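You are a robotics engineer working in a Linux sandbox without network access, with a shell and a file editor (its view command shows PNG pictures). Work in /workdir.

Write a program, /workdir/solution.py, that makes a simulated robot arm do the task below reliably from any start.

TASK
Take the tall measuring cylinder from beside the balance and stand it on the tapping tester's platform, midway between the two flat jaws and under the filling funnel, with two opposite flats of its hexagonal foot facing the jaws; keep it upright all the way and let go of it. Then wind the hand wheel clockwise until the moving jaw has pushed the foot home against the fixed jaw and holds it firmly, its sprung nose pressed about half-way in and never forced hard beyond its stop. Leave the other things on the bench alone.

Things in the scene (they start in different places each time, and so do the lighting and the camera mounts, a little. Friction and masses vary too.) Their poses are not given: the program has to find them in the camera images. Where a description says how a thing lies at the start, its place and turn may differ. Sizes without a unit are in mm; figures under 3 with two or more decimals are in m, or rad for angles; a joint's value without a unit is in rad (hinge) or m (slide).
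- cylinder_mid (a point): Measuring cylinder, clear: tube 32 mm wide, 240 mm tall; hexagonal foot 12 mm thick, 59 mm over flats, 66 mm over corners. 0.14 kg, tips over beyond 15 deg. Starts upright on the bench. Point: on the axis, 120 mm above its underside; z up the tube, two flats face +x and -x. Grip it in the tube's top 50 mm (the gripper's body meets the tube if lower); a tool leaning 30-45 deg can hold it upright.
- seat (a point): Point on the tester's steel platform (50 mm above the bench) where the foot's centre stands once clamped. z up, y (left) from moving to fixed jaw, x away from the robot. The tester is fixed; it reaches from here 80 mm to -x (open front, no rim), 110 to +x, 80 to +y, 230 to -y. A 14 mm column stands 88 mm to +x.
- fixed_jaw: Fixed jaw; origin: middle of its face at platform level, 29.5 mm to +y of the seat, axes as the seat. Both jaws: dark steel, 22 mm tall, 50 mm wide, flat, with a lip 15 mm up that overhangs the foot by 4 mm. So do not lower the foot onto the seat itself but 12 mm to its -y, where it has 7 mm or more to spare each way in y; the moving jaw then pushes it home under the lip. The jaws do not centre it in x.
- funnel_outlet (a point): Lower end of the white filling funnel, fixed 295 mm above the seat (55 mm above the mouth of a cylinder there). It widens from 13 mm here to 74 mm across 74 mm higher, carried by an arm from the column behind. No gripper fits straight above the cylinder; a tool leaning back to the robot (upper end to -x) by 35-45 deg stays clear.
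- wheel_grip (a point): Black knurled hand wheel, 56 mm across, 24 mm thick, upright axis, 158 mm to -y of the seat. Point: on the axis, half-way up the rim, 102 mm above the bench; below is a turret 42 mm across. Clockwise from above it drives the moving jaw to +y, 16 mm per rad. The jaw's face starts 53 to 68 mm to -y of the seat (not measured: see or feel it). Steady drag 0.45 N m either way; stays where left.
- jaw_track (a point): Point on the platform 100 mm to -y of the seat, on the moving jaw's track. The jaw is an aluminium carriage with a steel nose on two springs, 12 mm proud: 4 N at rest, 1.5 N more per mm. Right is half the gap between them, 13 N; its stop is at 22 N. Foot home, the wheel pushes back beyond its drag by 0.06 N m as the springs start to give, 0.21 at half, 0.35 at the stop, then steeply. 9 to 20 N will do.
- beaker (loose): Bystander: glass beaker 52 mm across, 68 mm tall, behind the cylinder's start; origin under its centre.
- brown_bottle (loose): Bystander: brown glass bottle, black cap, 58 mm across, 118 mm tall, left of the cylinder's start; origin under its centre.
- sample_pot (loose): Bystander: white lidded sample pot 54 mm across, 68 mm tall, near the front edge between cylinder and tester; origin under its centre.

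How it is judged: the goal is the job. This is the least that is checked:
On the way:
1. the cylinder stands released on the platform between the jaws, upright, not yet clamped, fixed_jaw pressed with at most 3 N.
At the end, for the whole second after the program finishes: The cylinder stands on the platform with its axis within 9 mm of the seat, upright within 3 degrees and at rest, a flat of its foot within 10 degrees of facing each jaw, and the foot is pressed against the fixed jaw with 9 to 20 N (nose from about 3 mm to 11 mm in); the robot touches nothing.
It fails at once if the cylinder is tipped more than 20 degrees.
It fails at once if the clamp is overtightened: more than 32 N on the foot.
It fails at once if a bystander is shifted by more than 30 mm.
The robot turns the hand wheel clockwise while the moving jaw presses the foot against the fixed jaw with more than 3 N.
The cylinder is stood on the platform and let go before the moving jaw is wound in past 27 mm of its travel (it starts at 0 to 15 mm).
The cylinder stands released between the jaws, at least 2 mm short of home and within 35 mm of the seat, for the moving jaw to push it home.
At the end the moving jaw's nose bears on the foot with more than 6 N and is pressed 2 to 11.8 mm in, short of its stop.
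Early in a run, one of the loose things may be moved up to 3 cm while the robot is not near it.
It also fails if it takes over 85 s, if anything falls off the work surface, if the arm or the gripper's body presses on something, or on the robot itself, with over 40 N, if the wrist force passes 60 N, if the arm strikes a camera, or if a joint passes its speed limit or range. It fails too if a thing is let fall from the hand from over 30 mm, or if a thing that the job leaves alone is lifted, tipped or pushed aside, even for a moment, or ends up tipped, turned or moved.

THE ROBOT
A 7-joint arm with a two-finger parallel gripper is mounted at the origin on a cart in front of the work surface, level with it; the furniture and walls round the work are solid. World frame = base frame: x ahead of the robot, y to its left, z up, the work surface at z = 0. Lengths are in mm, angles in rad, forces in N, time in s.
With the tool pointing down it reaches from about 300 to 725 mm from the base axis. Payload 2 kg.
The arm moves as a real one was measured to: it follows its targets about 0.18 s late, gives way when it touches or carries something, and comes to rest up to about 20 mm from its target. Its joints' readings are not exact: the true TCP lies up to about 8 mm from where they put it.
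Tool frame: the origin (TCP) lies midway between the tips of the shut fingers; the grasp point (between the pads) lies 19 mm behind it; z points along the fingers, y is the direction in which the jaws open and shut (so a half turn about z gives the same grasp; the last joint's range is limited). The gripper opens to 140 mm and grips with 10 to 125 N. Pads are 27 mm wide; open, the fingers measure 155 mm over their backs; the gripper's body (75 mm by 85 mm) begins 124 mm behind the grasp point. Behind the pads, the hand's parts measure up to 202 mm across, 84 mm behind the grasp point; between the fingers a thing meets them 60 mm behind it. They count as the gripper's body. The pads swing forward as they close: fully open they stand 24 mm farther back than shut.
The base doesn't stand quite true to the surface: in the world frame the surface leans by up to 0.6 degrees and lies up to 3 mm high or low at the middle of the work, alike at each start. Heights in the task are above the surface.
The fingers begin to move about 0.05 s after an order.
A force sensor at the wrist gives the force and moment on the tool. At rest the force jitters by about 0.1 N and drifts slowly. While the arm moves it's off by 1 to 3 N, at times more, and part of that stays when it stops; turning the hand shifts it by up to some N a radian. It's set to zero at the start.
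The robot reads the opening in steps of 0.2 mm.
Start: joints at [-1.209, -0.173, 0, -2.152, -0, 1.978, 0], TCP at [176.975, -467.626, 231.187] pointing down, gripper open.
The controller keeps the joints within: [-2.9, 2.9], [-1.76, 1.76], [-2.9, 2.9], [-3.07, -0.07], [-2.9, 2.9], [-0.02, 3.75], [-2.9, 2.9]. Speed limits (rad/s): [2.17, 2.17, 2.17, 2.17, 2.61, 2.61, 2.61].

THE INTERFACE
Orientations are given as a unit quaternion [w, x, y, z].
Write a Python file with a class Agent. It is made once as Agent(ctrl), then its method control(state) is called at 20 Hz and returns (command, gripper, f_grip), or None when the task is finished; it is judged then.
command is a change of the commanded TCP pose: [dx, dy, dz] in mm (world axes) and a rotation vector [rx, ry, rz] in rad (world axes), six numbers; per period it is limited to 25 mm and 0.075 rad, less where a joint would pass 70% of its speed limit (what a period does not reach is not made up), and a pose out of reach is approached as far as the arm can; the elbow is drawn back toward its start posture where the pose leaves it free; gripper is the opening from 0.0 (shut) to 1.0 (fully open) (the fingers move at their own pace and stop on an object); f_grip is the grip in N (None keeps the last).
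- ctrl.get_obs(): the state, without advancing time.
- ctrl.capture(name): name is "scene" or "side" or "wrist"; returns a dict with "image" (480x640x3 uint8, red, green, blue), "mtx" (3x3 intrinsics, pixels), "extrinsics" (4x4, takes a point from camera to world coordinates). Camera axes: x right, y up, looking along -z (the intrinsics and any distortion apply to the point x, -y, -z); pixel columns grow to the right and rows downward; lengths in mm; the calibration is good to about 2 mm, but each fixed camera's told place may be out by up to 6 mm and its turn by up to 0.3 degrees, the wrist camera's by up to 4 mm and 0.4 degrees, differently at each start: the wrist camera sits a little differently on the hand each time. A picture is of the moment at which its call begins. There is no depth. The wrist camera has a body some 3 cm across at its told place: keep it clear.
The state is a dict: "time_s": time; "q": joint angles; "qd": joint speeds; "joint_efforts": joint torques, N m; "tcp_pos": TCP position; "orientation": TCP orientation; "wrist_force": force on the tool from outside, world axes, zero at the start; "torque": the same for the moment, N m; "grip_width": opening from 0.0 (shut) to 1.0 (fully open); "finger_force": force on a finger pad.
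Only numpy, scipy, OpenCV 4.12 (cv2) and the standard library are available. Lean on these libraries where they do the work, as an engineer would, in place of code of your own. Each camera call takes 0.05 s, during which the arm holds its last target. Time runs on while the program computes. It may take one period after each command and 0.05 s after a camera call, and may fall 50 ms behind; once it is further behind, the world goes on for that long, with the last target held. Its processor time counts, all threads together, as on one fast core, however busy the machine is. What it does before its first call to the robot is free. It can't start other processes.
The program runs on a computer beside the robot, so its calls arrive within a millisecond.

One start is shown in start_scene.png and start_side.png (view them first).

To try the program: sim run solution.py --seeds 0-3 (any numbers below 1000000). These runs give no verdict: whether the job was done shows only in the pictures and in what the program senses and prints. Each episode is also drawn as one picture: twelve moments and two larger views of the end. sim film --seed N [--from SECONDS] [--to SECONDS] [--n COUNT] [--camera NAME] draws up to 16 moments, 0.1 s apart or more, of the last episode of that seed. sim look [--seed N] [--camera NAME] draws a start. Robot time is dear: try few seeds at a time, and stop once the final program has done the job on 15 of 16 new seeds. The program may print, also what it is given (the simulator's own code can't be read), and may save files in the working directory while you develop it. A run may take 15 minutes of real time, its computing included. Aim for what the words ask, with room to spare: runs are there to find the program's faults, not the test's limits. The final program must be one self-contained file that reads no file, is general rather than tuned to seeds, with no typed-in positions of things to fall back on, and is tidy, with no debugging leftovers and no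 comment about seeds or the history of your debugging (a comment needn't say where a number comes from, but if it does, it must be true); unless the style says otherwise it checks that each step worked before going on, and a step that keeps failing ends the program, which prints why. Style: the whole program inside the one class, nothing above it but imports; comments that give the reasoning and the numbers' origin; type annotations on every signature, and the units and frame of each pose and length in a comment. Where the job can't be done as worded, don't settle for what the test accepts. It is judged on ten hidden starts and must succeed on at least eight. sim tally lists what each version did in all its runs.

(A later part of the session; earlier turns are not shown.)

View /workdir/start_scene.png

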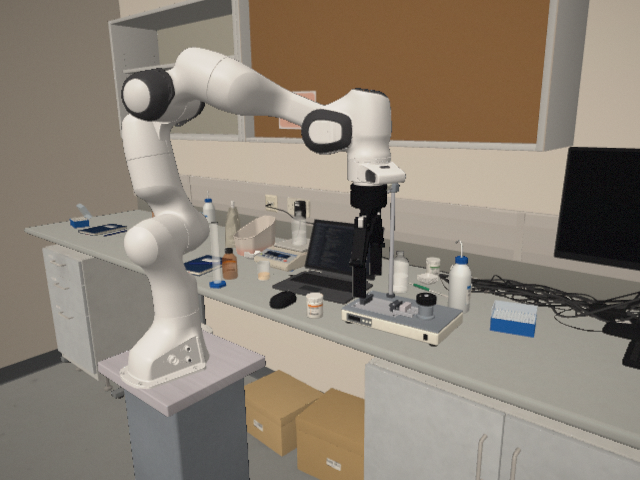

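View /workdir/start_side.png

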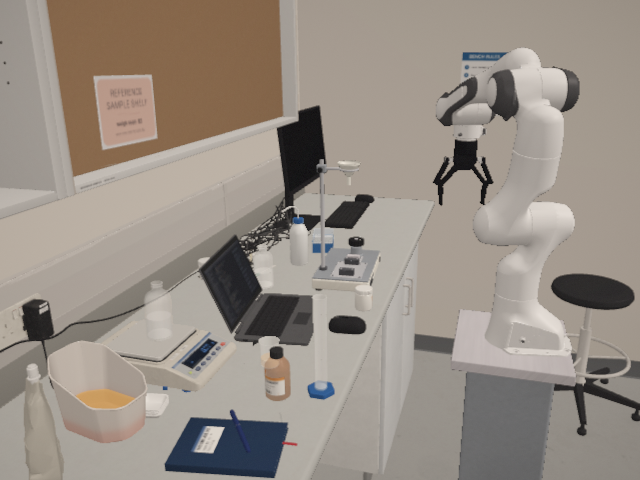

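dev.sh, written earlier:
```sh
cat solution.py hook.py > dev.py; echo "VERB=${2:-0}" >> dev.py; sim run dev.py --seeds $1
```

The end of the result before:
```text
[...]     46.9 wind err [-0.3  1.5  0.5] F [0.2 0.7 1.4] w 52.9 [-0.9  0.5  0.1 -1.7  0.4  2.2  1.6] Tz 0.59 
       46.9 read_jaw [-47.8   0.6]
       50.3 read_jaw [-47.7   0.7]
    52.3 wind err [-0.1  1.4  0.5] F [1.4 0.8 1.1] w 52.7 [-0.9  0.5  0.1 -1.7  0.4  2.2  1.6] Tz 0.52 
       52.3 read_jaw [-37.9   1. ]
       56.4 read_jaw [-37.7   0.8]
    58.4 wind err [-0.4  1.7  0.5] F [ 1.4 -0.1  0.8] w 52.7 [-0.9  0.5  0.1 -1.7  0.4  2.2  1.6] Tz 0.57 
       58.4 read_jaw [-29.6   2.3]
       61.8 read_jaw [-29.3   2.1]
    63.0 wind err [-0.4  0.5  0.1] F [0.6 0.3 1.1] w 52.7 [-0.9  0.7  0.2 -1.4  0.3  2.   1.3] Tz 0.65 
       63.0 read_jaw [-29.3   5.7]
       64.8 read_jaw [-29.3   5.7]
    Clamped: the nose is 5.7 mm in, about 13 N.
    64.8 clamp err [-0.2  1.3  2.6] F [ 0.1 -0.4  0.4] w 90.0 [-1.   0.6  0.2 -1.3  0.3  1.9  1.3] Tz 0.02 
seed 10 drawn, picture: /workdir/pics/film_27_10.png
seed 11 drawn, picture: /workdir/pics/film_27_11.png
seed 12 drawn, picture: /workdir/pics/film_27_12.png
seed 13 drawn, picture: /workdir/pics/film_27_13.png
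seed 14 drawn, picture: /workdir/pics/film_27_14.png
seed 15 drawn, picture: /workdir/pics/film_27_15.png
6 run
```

```bash
cd /workdir; sed -i 's/^K.l7=np.vstack(\[K.l7\]+/K.l7=K.l7[~((K.l7[:,2]>208)\&(np.hypot(K.l7[:,0],K.l7[:,1])>44))];m=(K.l7[:,2]>115)\&(abs(np.hypot(K.l7[:,0],K.l7[:,1])-45)<.1);K.l7[m,0]*=37.5\/45;K.fun[108:144,:2]*=36\/44;K.fun[144:180,:2]*=36\/40\nK.l7=np.vstack([K.l7]+/' chk.py
python3 chk.py fd99122e aeaeecf9 e19bee33 483e45ed 9f781baf 91f904e1 6691fea1 0996e312 4b2e9688
python3 - <<'E'
import numpy as np
from solution import Agent
A=Agent(None)
for yaw in(-15,0,10,15,20):
  o=[]
  for s in[(480,-300),(560,-300),(600,-220),(600,-260),(600,-300),(630,-230),(630,-270),(630,-300)]:
    A.seat=np.r_[s,50,0,0,np.radians(yaw)]
    try:w=np.degrees(A.first_heading()-A.STROKE_TO)
    except RuntimeError:w=0
    o.append('%s r%d:%2d'%(s,np.hypot(*A.to_world(A.seat,A.WHEEL)[:2]),w))
  print(yaw,*o)
E
sim film --seed 15 --from 24 --to 42 --n 9 --camera side
```

```text
fd99122e seat [ 542. -215.] yaw 7 clear 2@20 32@44 q4 -2.76 -0.93 q6 3.14 q7 -1.30 1.60 Tz 1.06
aeaeecf9 seat [ 618. -240.] yaw -7 clear 7@25 47@34 q4 -2.82 -1.04 q6 2.95 q7 -1.43 1.89 Tz 1.01
e19bee33 seat [ 488. -251.] yaw 1 clear 1@20 32@41 q4 -2.81 -1.07 q6 2.94 q7 -1.33 1.57 Tz 0.95
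483e45ed seat [ 565. -287.] yaw -4 clear 7@23 44@40 q4 -2.91 -1.04 q6 3.20 q7 -1.27 1.74 Tz 0.92
9f781baf seat [ 523. -280.] yaw -8 clear 6@20 45@31 q4 -2.75 -0.91 q6 2.96 q7 -1.45 1.70 Tz 1.10
91f904e1 seat [ 555. -224.] yaw -5 clear 10@22 41@39 q4 -2.79 -1.05 q6 2.95 q7 -1.46 1.78 Tz 0.98
6691fea1 seat [ 522. -307.] yaw -4 clear 8@24 39@40 q4 -2.81 -0.96 q6 3.05 q7 -1.37 1.68 Tz 0.99
0996e312 seat [ 477. -317.] yaw 6 clear 1@21 35@43 q4 -2.83 -0.96 q6 2.92 q7 -1.57 1.50 Tz 1.13
4b2e9688 seat [ 542. -288.] yaw 7 clear 8@24 30@42 q4 -2.96 -1.01 q6 3.03 q7 -1.47 1.60 Tz 1.33
-15 (480, -300) r630:72 (560, -300) r688:69 (600, -220) r671:72 (600, -260) r694:71 (600, -300) r719:55 (630, -230) r702:69 (630, -270) r725:55 (630, -300) r742:45
0 (480, -300) r663:67 (560, -300) r723:38 (600, -220) r709:52 (600, -260) r731:38 (600, -300) r754:24 (630, -230) r739:38 (630, -270) r761:24 (630, -300) r778: 0
10 (480, -300) r681:47 (560, -300) r743: 0 (600, -220) r731:33 (600, -260) r752: 0 (600, -300) r775: 0 (630, -230) r762: 0 (630, -270) r783: 0 (630, -300) r799: 0
15 (480, -300) r690:38 (560, -300) r752: 0 (600, -220) r741:23 (600, -260) r762: 0 (600, -300) r784: 0 (630, -230) r772: 0 (630, -270) r792: 0 (630, -300) r809: 0
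20 (480, -300) r697:30 (560, -300) r760: 0 (600, -220) r750: 0 (600, -260) r771: 0 (600, -300) r793: 0 (630, -230) r781: 0 (630, -270) r801: 0 (630, -300) r817: 0
picture: /workdir/pics/part_0_15.png
```

```bash
cd /workdir; python3 - <<'E'
import pickle,numpy as np,sys
sys.argv=['x'];exec(open('chk.py').read())
np.set_printoptions(precision=0,suppress=True)
from solution import Agent
K.fun=K.fun[:-24*36]
for i,lo,hi in[('e19bee33',19,24),('0996e312',19.5,24)]:
    P,L=pickle.load(open(f'd2/{i}.pkl','rb'));seat=[p[3] for p in P if p[3].any()][2]
    for l in L[::5]:
        if lo<l[0]['time_s']<hi:print('%.1f'%l[0]['time_s'],Agent.to_body(seat,l[0]['tcp_pos']),'%.0f'%K.clear(l[0]['q'],seat,seat[5]),np.round(l[0]['wrist_force'],1).tolist())
E
python3 pl.py 4b2e9688 38 66
```

View /workdir/a.png

View /workdir/pics/part_0_15.png

```text
19.1 [ 81. 262. 274.] 113 [0.2, -1.0, -3.1]
19.4 [ 58. 188. 267.] 41 [-0.5, -1.9, -2.1]
19.6 [ 27. 122. 261.] 1 [-0.4, -0.1, -1.8]
19.9 [ -7.  70. 255.] 11 [-0.3, 0.1, -2.1]
20.1 [-38.  31. 250.] 44 [-0.7, -0.8, -3.2]
20.4 [-62.   6. 247.] 67 [-0.9, -0.5, -2.6]
20.6 [-78.  -9. 244.] 82 [-0.4, -0.3, -2.9]
20.9 [-85. -15. 243.] 89 [-0.3, 0.3, -2.0]
21.1 [-87. -16. 242.] 90 [-0.1, 0.2, -2.4]
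21.4 [-85. -14. 244.] 89 [-0.3, -0.3, -2.1]
21.7 [-85. -14. 245.] 89 [-0.4, -0.4, -2.1]
21.9 [-83. -11. 246.] 86 [-0.6, 0.2, -1.6]
22.2 [-73.  -9. 238.] 81 [-1.3, -0.6, -2.2]
22.4 [-44.  -9. 234.] 62 [-0.3, -0.0, -1.2]
22.7 [-16. -12. 228.] 39 [-0.6, -1.0, -1.9]
22.9 [  4. -14. 224.] 19 [0.4, 0.1, -1.3]
23.2 [ 11. -16. 224.] 13 [-0.2, -0.3, -2.3]
23.5 [ 12. -15. 225.] 11 [0.0, 0.1, -2.5]
23.7 [ 13. -15. 226.] 11 [-0.2, 0.3, -2.2]
24.0 [ 13. -17. 215.] 17 [-0.8, -0.2, -2.0]
19.7 [130. 373. 279.] 206 [0.4, 0.8, -2.3]
19.9 [118. 297. 274.] 156 [1.6, 1.3, -0.6]
20.2 [ 95. 223. 268.] 82 [1.0, 0.0, -0.6]
20.4 [ 64. 156. 262.] 21 [0.2, 0.3, -2.1]
20.7 [ 28. 100. 257.] 1 [1.8, -0.6, -1.2]
20.9 [ -7.  56. 252.] 17 [1.0, -0.4, -3.0]
21.2 [-38.  24. 249.] 47 [-1.2, -0.4, -2.6]
21.4 [-63.   2. 246.] 68 [0.4, -0.5, -2.5]
21.7 [-79. -10. 243.] 83 [-0.0, 0.1, -1.9]
21.9 [-87. -15. 242.] 90 [0.3, -0.0, -1.9]
22.2 [-87. -15. 244.] 90 [-0.1, 0.1, -2.2]
22.4 [-86. -13. 246.] 88 [0.1, 0.4, -1.6]
22.7 [-86. -13. 244.] 89 [0.5, 0.1, -1.7]
22.9 [-85. -13. 241.] 90 [0.5, 0.4, -1.6]
23.2 [-86. -13. 242.] 90 [0.3, 0.6, -1.6]
23.5 [-85. -15. 243.] 89 [0.1, 0.2, -1.6]
23.7 [-83. -15. 243.] 87 [0.1, -0.4, -2.0]
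24.0 [-71. -11. 242.] 77 [-0.8, -0.1, -2.1]
```

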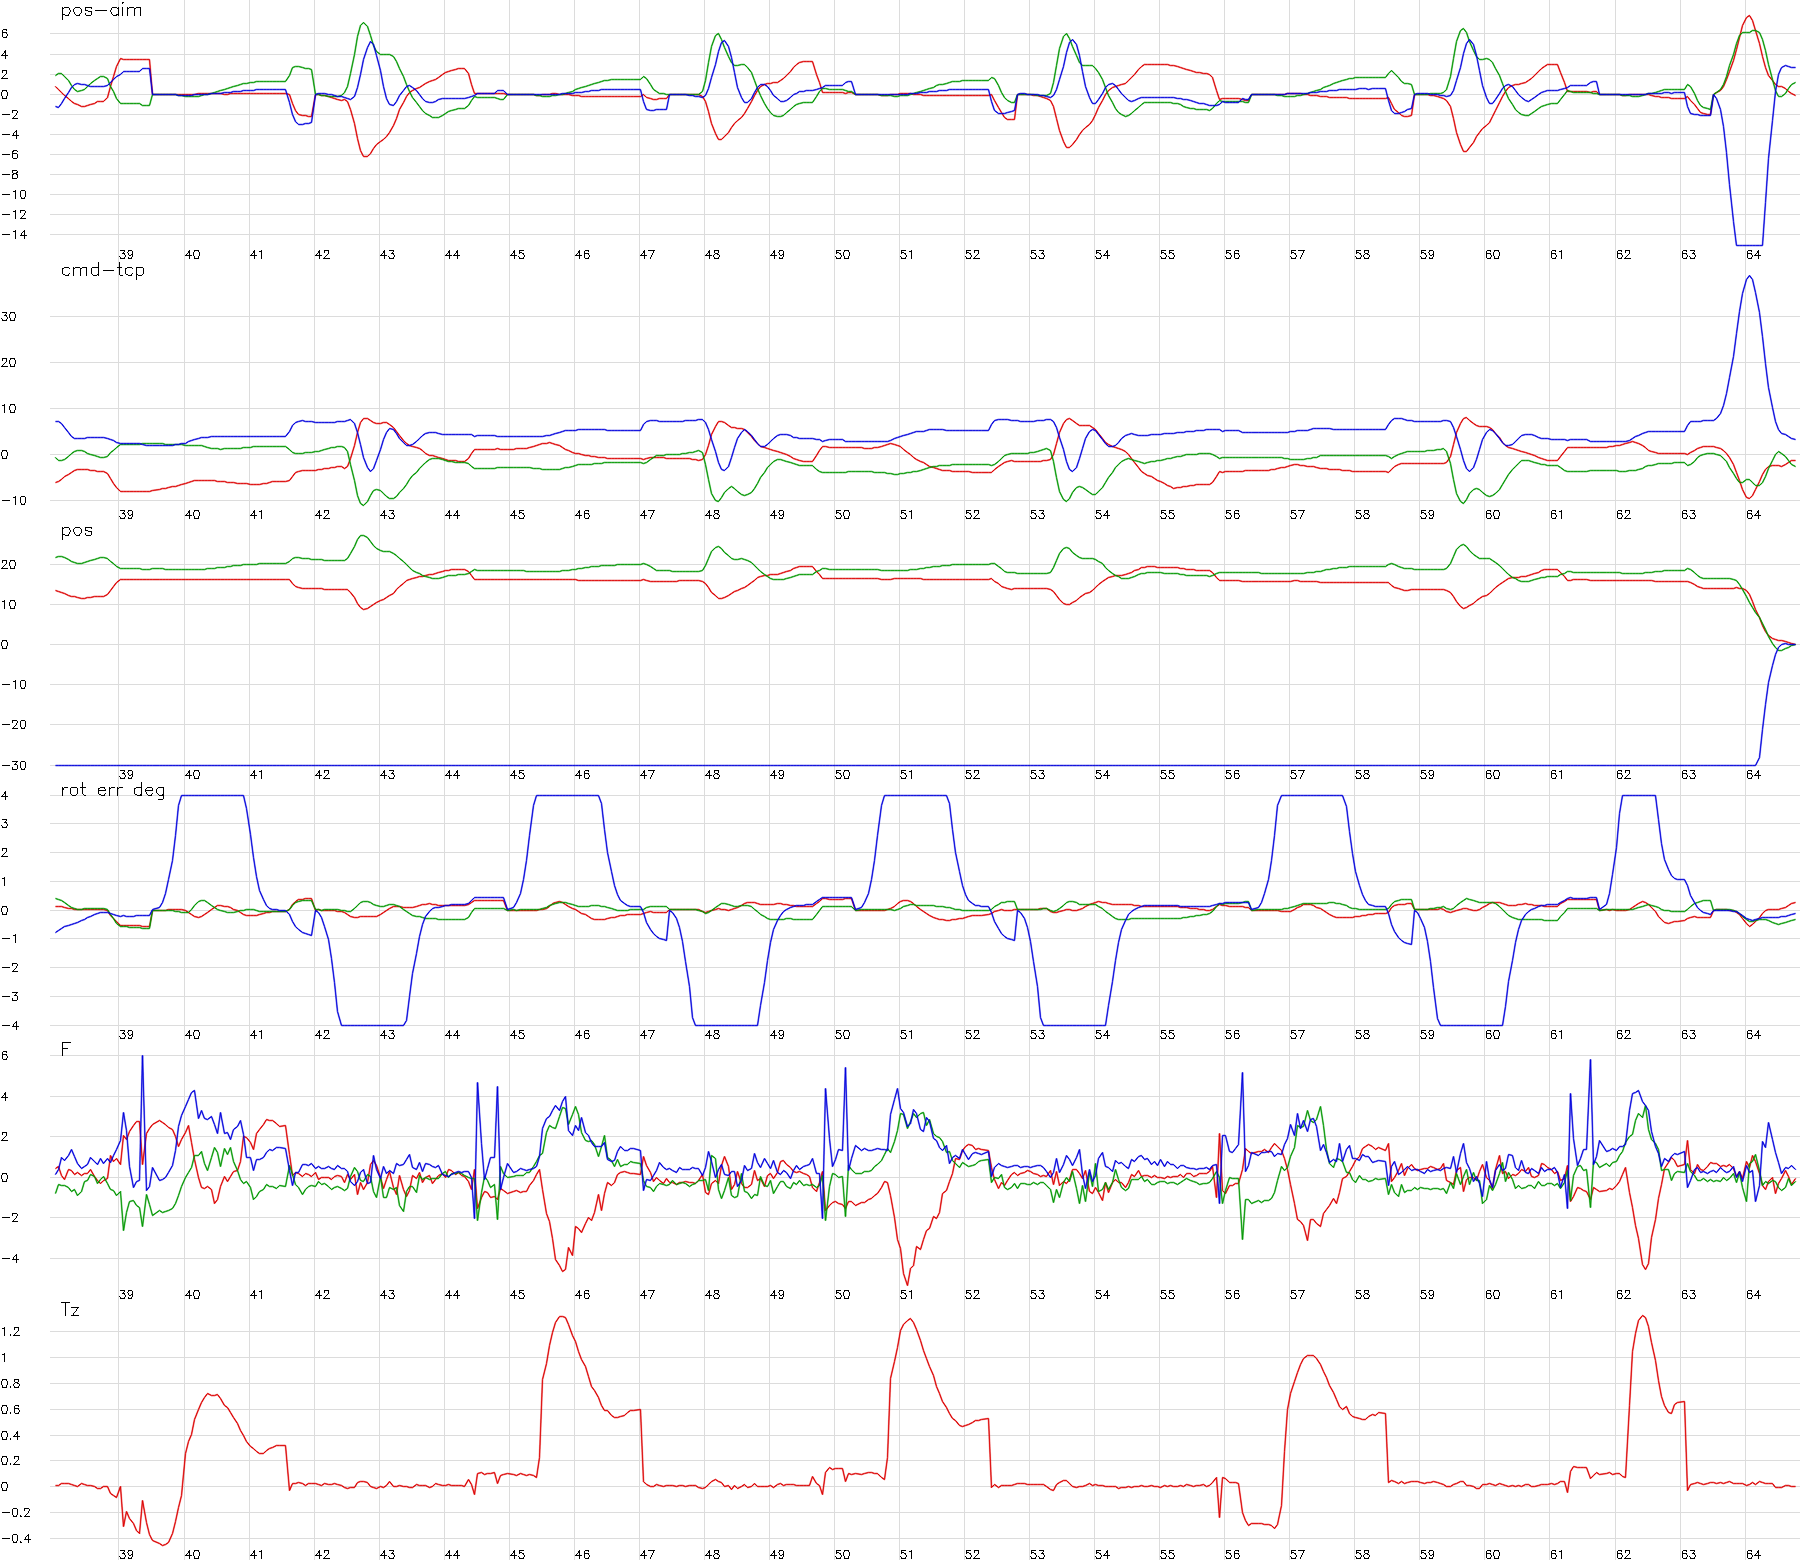

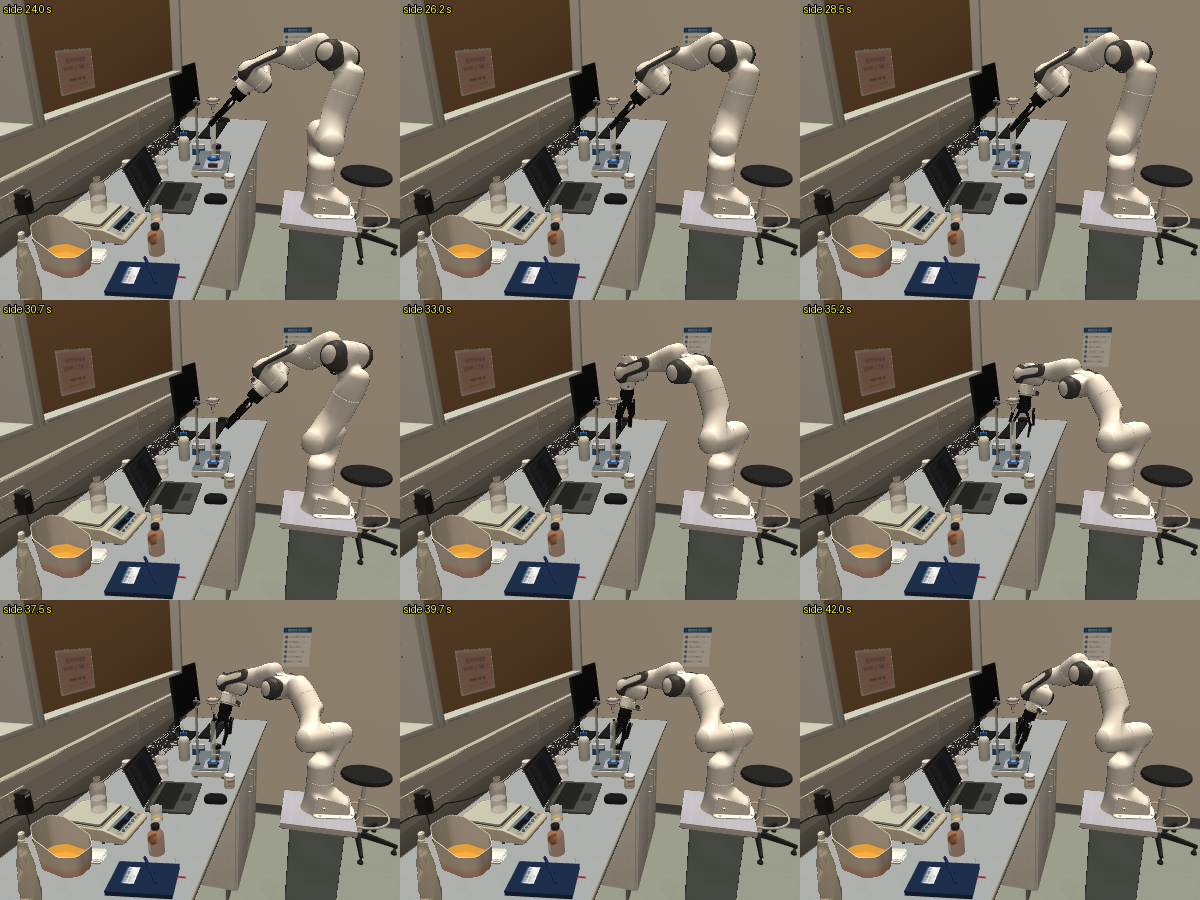

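```bash
cd /workdir; python3 - <<'E'
from ed import *
between("        # 45 mm over the platform the foot","        yield from self.settle(3.0)\n        # Only","""        # 45 mm over the platform the foot clears the sample pot (68 mm tall) and the tube's
        # mouth is still below the funnel. The arc round the base ends beside the tester: carried
        # on to its front, it would sweep the hand past the funnel.
        beside, front = self.to_world(self.seat, self.SET_DOWN + [[-70, 150, 55], [-90, 0, 45]])
        yield from self.move(beside - rot.apply(self.hang), rot, around_base=True)
        yield from self.move(front - rot.apply(self.hang), rot)
""")
rep("(to about 1.1 N m","(to about 1.3 N m");rep('["torque"][2] > 1.5','["torque"][2] > 2.0')
rep("takes about 1 N m, or 18 N of friction at each pad: 70 N leaves room to spare.","takes up to 1.3 N m, or 23 N of friction at each pad: hence a firm grip.")
rep("for _ in range(7):","for _ in range(9):");rep("self.STROKE_TO + 0.4,","self.STROKE_TO + 0.3,")
rep("""        self.opening, self.grip = self.STROKE, 30.0""","""        self.opening, self.grip = self.FULL_OPEN, 30.0""")
rep("    STROKE = 140.0  # full opening of the gripper","    FULL_OPEN = 140.0  # the gripper's greatest opening")
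rep('"grip_width"] * self.STROKE','"grip_width"] * self.FULL_OPEN');rep("self.opening / self.STROKE,","self.opening / self.FULL_OPEN,")
rep("""All close work is steered by fitting outlines
    to wrist pictures that show the foot and the tester together, so that the errors of the
    joints and of the camera's mount drop out of their difference.""","""All close work is steered by fitting outlines
    to wrist pictures. The foot is placed from pictures that show it and the tester together,
    so that the errors of the joints and of the camera's mount drop out of their difference.""")
rep("""Each edge runs with its brighter side to
    # the right as seen from above.""","""Each edge runs with its brighter side to
    # the right as seen from above; together they fix all six numbers of the tester's pose.""")
save()
E
sed -n 275,440p solution.py; sh dev.sh 14-15 | grep -v "wind\|read_jaw"; sh dev.sh 3 | grep -v "wind\|read_jaw"
sed -i "s/'q4 %.2f %.2f q6/'early %.0f'%c1[t[:len(c1)]<15].min(),'q4 %.2f %.2f q6/" chk.py; python3 chk.py e19bee33 0996e312 4b2e9688
```

```text
        """Where a stroke can begin (seat frame): leaning outwards, a far wheel is beyond reach."""
        wheel = self.to_world(self.seat, self.WHEEL)
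        for heading in np.arange(self.STROKE_FROM, self.STROKE_TO + 0.3, -0.03):
            wrist = wheel - self.tool(self.seat[5] + heading, self.WIND_LEAN).apply(self.WRIST_BACK * self.UP)
            # At 760 mm from the shoulder, 333 mm up, the elbow is still bent by about 0.7 rad.
            if np.linalg.norm(wrist - 333 * self.UP) < 760:
                return heading
        raise RuntimeError("the hand wheel is out of reach")

    def steer(self, height: float, within: float) -> Steps:
        """Moves the held foot to `height` over the set-down point (seat frame), by sight."""
        goal = self.SET_DOWN + height * self.UP
        for _ in range(6):
            rot = Rotation.from_rotvec(-self.skew * self.UP) * self.aim_rot
            yield from self.move(self.to_world(self.seat, goal) - rot.apply(self.hang), rot, speed=160)
            yield from self.settle(within - 0.5)
            miss = goal - self.foot_on_tester()
            if np.hypot(*miss[:2]) < within and abs(miss[2]) < 4 and abs(self.skew) < np.radians(2.5):
                return
        raise RuntimeError("the foot will not line up with the jaws")

    # ------------------------------------------------------------------ motion

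    @staticmethod
    def tool(heading: float, lean: float) -> Rotation:
        """Tool to world: pads upright, upper end leaning back from `heading` (world, about z)."""
        return Rotation.from_euler("ZYX", [heading, -lean, np.pi])

    @staticmethod
    def hex_turn(angle: float) -> float:
        """The smallest turn that is the same as `angle` for a hexagon."""
        return (angle + np.pi / 6) % (np.pi / 3) - np.pi / 6

    def rebase(self) -> None:
        """Takes the arm's present pose as its aim, leaving the commanded pose as it is."""
        self.aim, self.aim_rot = self.pos.copy(), self.rot  # grasp point and tool turn, world
        self.trail = deque([(self.aim, self.aim_rot)] * 4, maxlen=4)  # the last 0.2 s of aims
        self.boost, self.error = np.zeros(6), np.zeros(6)  # the PD term and its input, last period

    def order(self, step: np.ndarray) -> Order:
        """The order that shifts the grasp point by step[:3] and turns about it by step[3:] (world)."""
        swing = np.cross(step[3:], self.aim_rot.apply(self.PAD_BACK * self.UP))
        return np.r_[step[:3] + swing, step[3:]], self.opening / self.FULL_OPEN, self.grip

    def track(self, pos: np.ndarray, rot: Rotation, rest: np.ndarray | None = None) -> Order:
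        """One period towards a grasp point and tool turn (world).

        The arm is soft and sticky, so a PID term is added. Its error is taken against the aim of
        0.2 s ago, about how late the arm follows; that lag also keeps the gains low. Most
        of the integral's input is clipped: it frees a stuck joint but does not wind up during a move.
        Given the force at `rest` (world), the hand yields to force in place of holding its position.
        """
        if np.linalg.norm(self.force) > (25 if rest is None else 45):
            raise RuntimeError(f"the hand has run into something ({self.force.round()} N)")
        step = np.r_[pos - self.aim, (rot * self.aim_rot.inv()).as_rotvec()]
        due, due_rot = self.trail[0]
        error = np.r_[due - self.pos, (due_rot * self.rot.inv()).as_rotvec()]
        if rest is not None:
            error[:3] = 0.0
            step += self.give(rest)
        boost = 0.55 * error + np.repeat([0.035, 0.0], 3) * (error - self.error) / self.PERIOD
        most = np.repeat([2.0, 0.008], 3)
        command = step + boost - self.boost + 0.03 * error + 0.14 * np.clip(error, -most, most)
        self.aim, self.aim_rot, self.boost, self.error = pos, rot, boost, error
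        self.trail.append((pos, rot))
        return self.order(command)

    def give(self, rest: np.ndarray) -> np.ndarray:
        """A step (world) that eases whatever force exceeds the sensor's 1.5 N of doubt."""
        push = self.force - rest
        return np.r_[0.15 * (push - np.clip(push, -1.5, 1.5)), 0, 0, 0]

    def ease(self, seconds: float) -> np.ndarray:
        """Shares of a move, one a period, starting and ending at rest."""
        count = int(np.ceil(max(seconds, 0.5) / self.PERIOD))
        time = np.arange(1, count + 1) / count
        return time ** 3 * (10 - 15 * time + 6 * time ** 2)  # least jerk; top speed 1.9 times the mean

    def move(self, pos: np.ndarray, rot: Rotation, speed: float = 360.0, around_base: bool = False) -> Steps:
        """Takes the grasp point to `pos` (world) at up to `speed` mm/s and 1 rad/s.

        Long moves go round the base: on the chord the arm would fold up against itself.
        """
        start, start_rot = self.aim, self.aim_rot
        turn = (rot * start_rot.inv()).as_rotvec()
        sweep = (np.arctan2(pos[1], pos[0]) - np.arctan2(start[1], start[0])) * around_base * self.UP
        end = Rotation.from_rotvec(-sweep).apply(pos)
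        # The wrist can have much farther to go than the fingers.
        wrist = pos - start - self.WRIST_BACK * (rot.apply(self.UP) - start_rot.apply(self.UP))
        seconds = max(np.linalg.norm(pos - start) / speed, np.linalg.norm(wrist) / 260, np.linalg.norm(turn) / 1.0)
        for share in self.ease(0.4 + 1.9 * seconds):
            yield self.track(Rotation.from_rotvec(share * sweep).apply(start + share * (end - start)),
                             Rotation.from_rotvec(share * turn) * start_rot)

    def settle(self, within: float) -> Steps:
        """Waits until the grasp point is `within` mm of its aim and nearly still, 1.2 s at most."""
        for _ in range(24):
            before = self.pos
            yield self.track(self.aim, self.aim_rot)
            if np.linalg.norm(self.pos - self.aim) < within and np.linalg.norm(self.pos - before) < 0.3:
                return
        if np.linalg.norm(self.pos - self.aim) > 10:
            raise RuntimeError("the arm does not reach its aim")

    def hold(self, seconds: float) -> Steps:
        """Leaves the commanded pose as it is."""
        for _ in range(round(seconds / self.PERIOD)):
            yield self.order(np.zeros(6))

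    def fingers(self, opening: float, speed: float, rest: np.ndarray | None = None) -> Steps:
        """Takes the fingers to `opening` at `speed` mm/s; the hand yields if `rest` is given."""
        count = int(abs(opening - self.width) / speed / self.PERIOD) + 1
        for between in np.linspace(self.width, opening, count + 1)[1:]:
            self.opening = between
            yield self.order(np.zeros(6) if rest is None else self.give(rest))
        yield from self.hold(0.15)

    def touch_down(self, depth: float) -> Steps:
        """Sinks at 10 mm/s, by up to `depth`; returns whether something bore the load."""
        yield from self.hold(0.1)
        rest, floor = self.force[2], self.aim[2] - depth
        # 2.5 N is more than the cylinder weighs and above the sensor's error at this speed.
        while self.force[2] - rest < 2.5 and self.aim[2] > floor:
            yield self.track(self.aim - 0.5 * self.UP, self.aim_rot)
        touched = self.aim[2] > floor
        yield from self.hold(0.3)
        self.rebase()
        return touched

    def wind(self, angle: float, rest: np.ndarray) -> Steps:
        """Turns the gripped wheel clockwise by `angle`, yielding to its fixed axis."""
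        self.rebase()
        start = self.aim_rot
        for share in np.r_[self.ease(0.3 + 1.9 * abs(angle) / 0.9), np.ones(6)]:
            # Only a guard against a jam: the moment grows with speed (to about 1.3 N m in a
            # sound stroke), so the force on the foot is set by sight instead.
            if self.state["torque"][2] > 2.0:
                yield from self.fingers(self.OPEN, 150)
                raise RuntimeError("the wheel is far too stiff; let go rather than force it")
            yield self.track(self.aim, Rotation.from_rotvec(-share * angle * self.UP) * start, rest)

    # ------------------------------------------------------------------ finding things

    def foot_on_tester(self) -> np.ndarray:
        """The held foot's place in the seat frame; also notes how it hangs and its turn from square."""
        for _ in range(3):
            shot = self.ctrl.capture("wrist")
            foot = self.find_foot(shot, self.pos + self.rot.apply(self.hang), 20.0)
            if foot is not None:
                self.find_tester(shot)
                self.hang = self.rot.inv().apply(foot[:3] - self.pos)
                self.skew = self.hex_turn(foot[5] - self.seat[5])
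                return self.to_body(self.seat, foot[:3])
        raise RuntimeError("the foot is no longer seen below the hand")

    def find_tester(self, shot: Shot) -> None:
        """Refreshes the seat's pose: the arm's error, and so the pose, differs from view to view."""
        level = self.seat * [1, 1, 1, 0, 0, 1]
        guess = self.search(shot, self.tester_outline, level, np.zeros(3), np.arange(-14, 15, 2), np.zeros(1))
        seat, support = self.fit(shot, self.tester_outline, guess, (5, 5, 4, 0.008, 0.008, 0.02))
        if support < 0.35:
            raise RuntimeError("the tester is not where it was seen before")
        self.seat = seat

    def find_foot(self, shot: Shot, near: np.ndarray, radius: float) -> np.ndarray | None:
        """Pose of the foot if it is within `radius` of `near` (world), else None."""
seed 14: ran (60.3 s, 0.05 s of it while the program computed)
  peaks (forces smoothed over 0.04 s; joint_speed as a share of its limit): {'wrist_N': 7.4, 'joint_speed': 0.39}
  printed:
    id 0996e312
    4.5 survey err [-0.5  2.7 -1.1] F [0.4 0.3 0.2] w 139.9 [-0.7 -0.5 -0.3 -2.6  0.6  2.4 -1.4] Tz 0.00 [478.9 335.6   6. ]
    17.6 pick err [ 1.1  2.  -0.3] F [ 0.3  0.4 -1.3] w 30.4 [ 0.6 -0.4 -0.1 -2.4  0.6  2.6 -0.9] Tz 0.01 
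       25.5 foot_on_tester [  1.5 -16.1  27.8] -0.0 hang [-140.8   -3.3  157.4]
       26.3 foot_on_tester [  0.8 -13.9  28.8] 0.1 hang [-140.7   -3.3  157.2]
    26.3 carry err [ 0.8 -1.6  0.7] F [ 0.7  0.4 -1.9] w 30.4 [-0.4 -0.3 -0.4 -2.4  0.7  2.5 -1.4] Tz 0.01 
       27.9 foot_on_tester [  0.2 -13.4   7.5] -0.1 hang [-140.7   -3.3  157.3]
    29.4 touch_down err [0. 0. 0.] F [-0.4  0.4  1.6] w 30.4 [-0.5 -0.3 -0.3 -2.4  0.9  2.5 -1.5] Tz 0.09 True
       29.4 foot_on_tester [  0.6 -11.5   0.8] -0.1 hang [-141.7   -3.5  156.3]
    32.0 stand err [ 0.4 -0.7  0.4] F [ 0.4  0.4 -0.4] w 90.0 [-0.7 -0.4 -0.3 -2.5  0.8  2.3 -1.6] Tz -0.00 
    Clamped: the nose is 5.8 mm in, about 13 N.
    59.0 clamp err [-1.2  1.3  2. ] F [-0.1  0.3 -0.5] w 90.0 [-1.1  0.5  0.1 -1.6  0.4  2.   1.3] Tz 0.02 
seed 15: ran (70.08 s, 0.17 s of it while the program computed)
  peaks (forces smoothed over 0.04 s; joint_speed as a share of its limit): {'wrist_N': 7.49, 'joint_speed': 0.38}
  printed:
    id 4b2e9688
    4.8 survey err [0.  1.3 0.3] F [-0.3  0.1 -0.4] w 139.9 [-0.6 -0.4 -0.2 -2.5  0.6  2.5 -1.3] Tz 0.01 [470.9 232.3   6. ]
    17.3 pick err [ 1.2 -0.7 -1.9] F [-0.8 -0.1 -1.6] w 30.4 [ 0.1 -0.6  0.4 -2.6 -0.2  2.6  0.7] Tz 0.01 
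       26.1 foot_on_tester [ -0.6 -12.5  27.6] 0.5 hang [-144.8    1.8  156.8]
    26.1 carry err [-0.3  0.2  0.2] F [-0.6  0.2 -1.2] w 30.4 [-0.  -0.3 -0.6 -2.3  0.7  2.6 -1.3] Tz 0.03 
       27.9 foot_on_tester [ -0.1 -14.5   6.8] -0.2 hang [-144.8    1.8  156.9]
       28.7 foot_on_tester [ -0.7 -12.1   7.1] 0.1 hang [-144.8    1.8  156.9]
    30.4 touch_down err [0. 0. 0.] F [-1.3  0.4  2.3] w 30.4 [-0.4 -0.2 -0.3 -2.4  0.9  2.6 -1.5] Tz 0.10 True
       30.4 foot_on_tester [  1.  -10.6   0.2] 0.2 hang [-145.8    1.7  155.9]
    33.0 stand err [0.7 0.5 0.4] F [-0.3  0.2  0.2] w 90.0 [-0.6 -0.4 -0.2 -2.5  0.8  2.4 -1.5] Tz 0.01 
    Clamped: the nose is 5.9 mm in, about 13 N.
    68.5 clamp err [-1.5  0.6  2.5] F [ 0.1 -0.7  0.6] w 90.0 [-1.   0.6  0.1 -1.3  0.3  1.9  1.3] Tz 0.01 
seed 14 drawn, picture: /workdir/pics/film_29_14.png
seed 15 drawn, picture: /workdir/pics/film_29_15.png
2 run
seed 3: ran (58.2 s, 0.15 s of it while the program computed)
  peaks (forces smoothed over 0.04 s; joint_speed as a share of its limit): {'wrist_N': 7.2, 'joint_speed': 0.44}
  printed:
    id e19bee33
    4.3 survey err [ 0.2  0.8 -0.4] F [-0.8 -0.3 -0.5] w 139.9 [-0.7 -0.7 -0.3 -2.7  0.5  2.4 -1.2] Tz 0.01 [515.6 299.5   6. ]
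    17.0 pick err [ 1.3  1.9 -0.3] F [-0.6  0.5 -1.4] w 30.4 [ 0.5 -0.4 -0.1 -2.4  0.5  2.6 -0.8] Tz 0.03 
       24.0 foot_on_tester [  2.8 -13.7  27.6] 0.3 hang [-141.5   -2.3  157.2]
    24.0 carry err [ 2.9  0.1 -0.3] F [-0.1  0.5 -2. ] w 30.4 [-0.2 -0.5 -0.4 -2.6  0.5  2.7 -1.1] Tz 0.04 
       25.1 foot_on_tester [ -1.  -12.4   7.2] -0.1 hang [-141.5   -2.3  157.2]
    26.8 touch_down err [0. 0. 0.] F [-0.8  0.1  0.8] w 30.4 [-0.2 -0.4 -0.4 -2.6  0.7  2.8 -1.2] Tz 0.03 True
       26.8 foot_on_tester [  1.1 -13.4   0.1] -0.4 hang [-142.8   -2.3  156. ]
    29.4 stand err [-1.2 -0.7  0.9] F [-0.6 -0.1 -0.1] w 90.0 [-0.4 -0.7 -0.3 -2.8  0.6  2.6 -1.2] Tz 0.01 
    Clamped: the nose is 5.3 mm in, about 12 N.
    56.8 clamp err [ 1.2 -1.5  0.4] F [ 0.5 -0.3  0.1] w 90.0 [-0.9  0.7  0.1 -1.2  0.2  1.6  0.8] Tz 0.00 
seed 3 drawn, picture: /workdir/pics/film_30_3.png
1 run
e19bee33 seat [ 488. -251.] yaw 1 clear 9@24 32@41 early 39 q4 -2.96 -1.07 q6 2.94 q7 -1.33 1.58 Tz 0.91
0996e312 seat [ 477. -317.] yaw 6 clear 12@25 35@43 early 21 q4 -2.85 -0.96 q6 2.92 q7 -1.57 1.50 Tz 1.12
4b2e9688 seat [ 542. -288.] yaw 7 clear 8@25 30@44 early 59 q4 -2.96 -1.02 q6 3.03 q7 -1.49 1.60 Tz 1.36
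```

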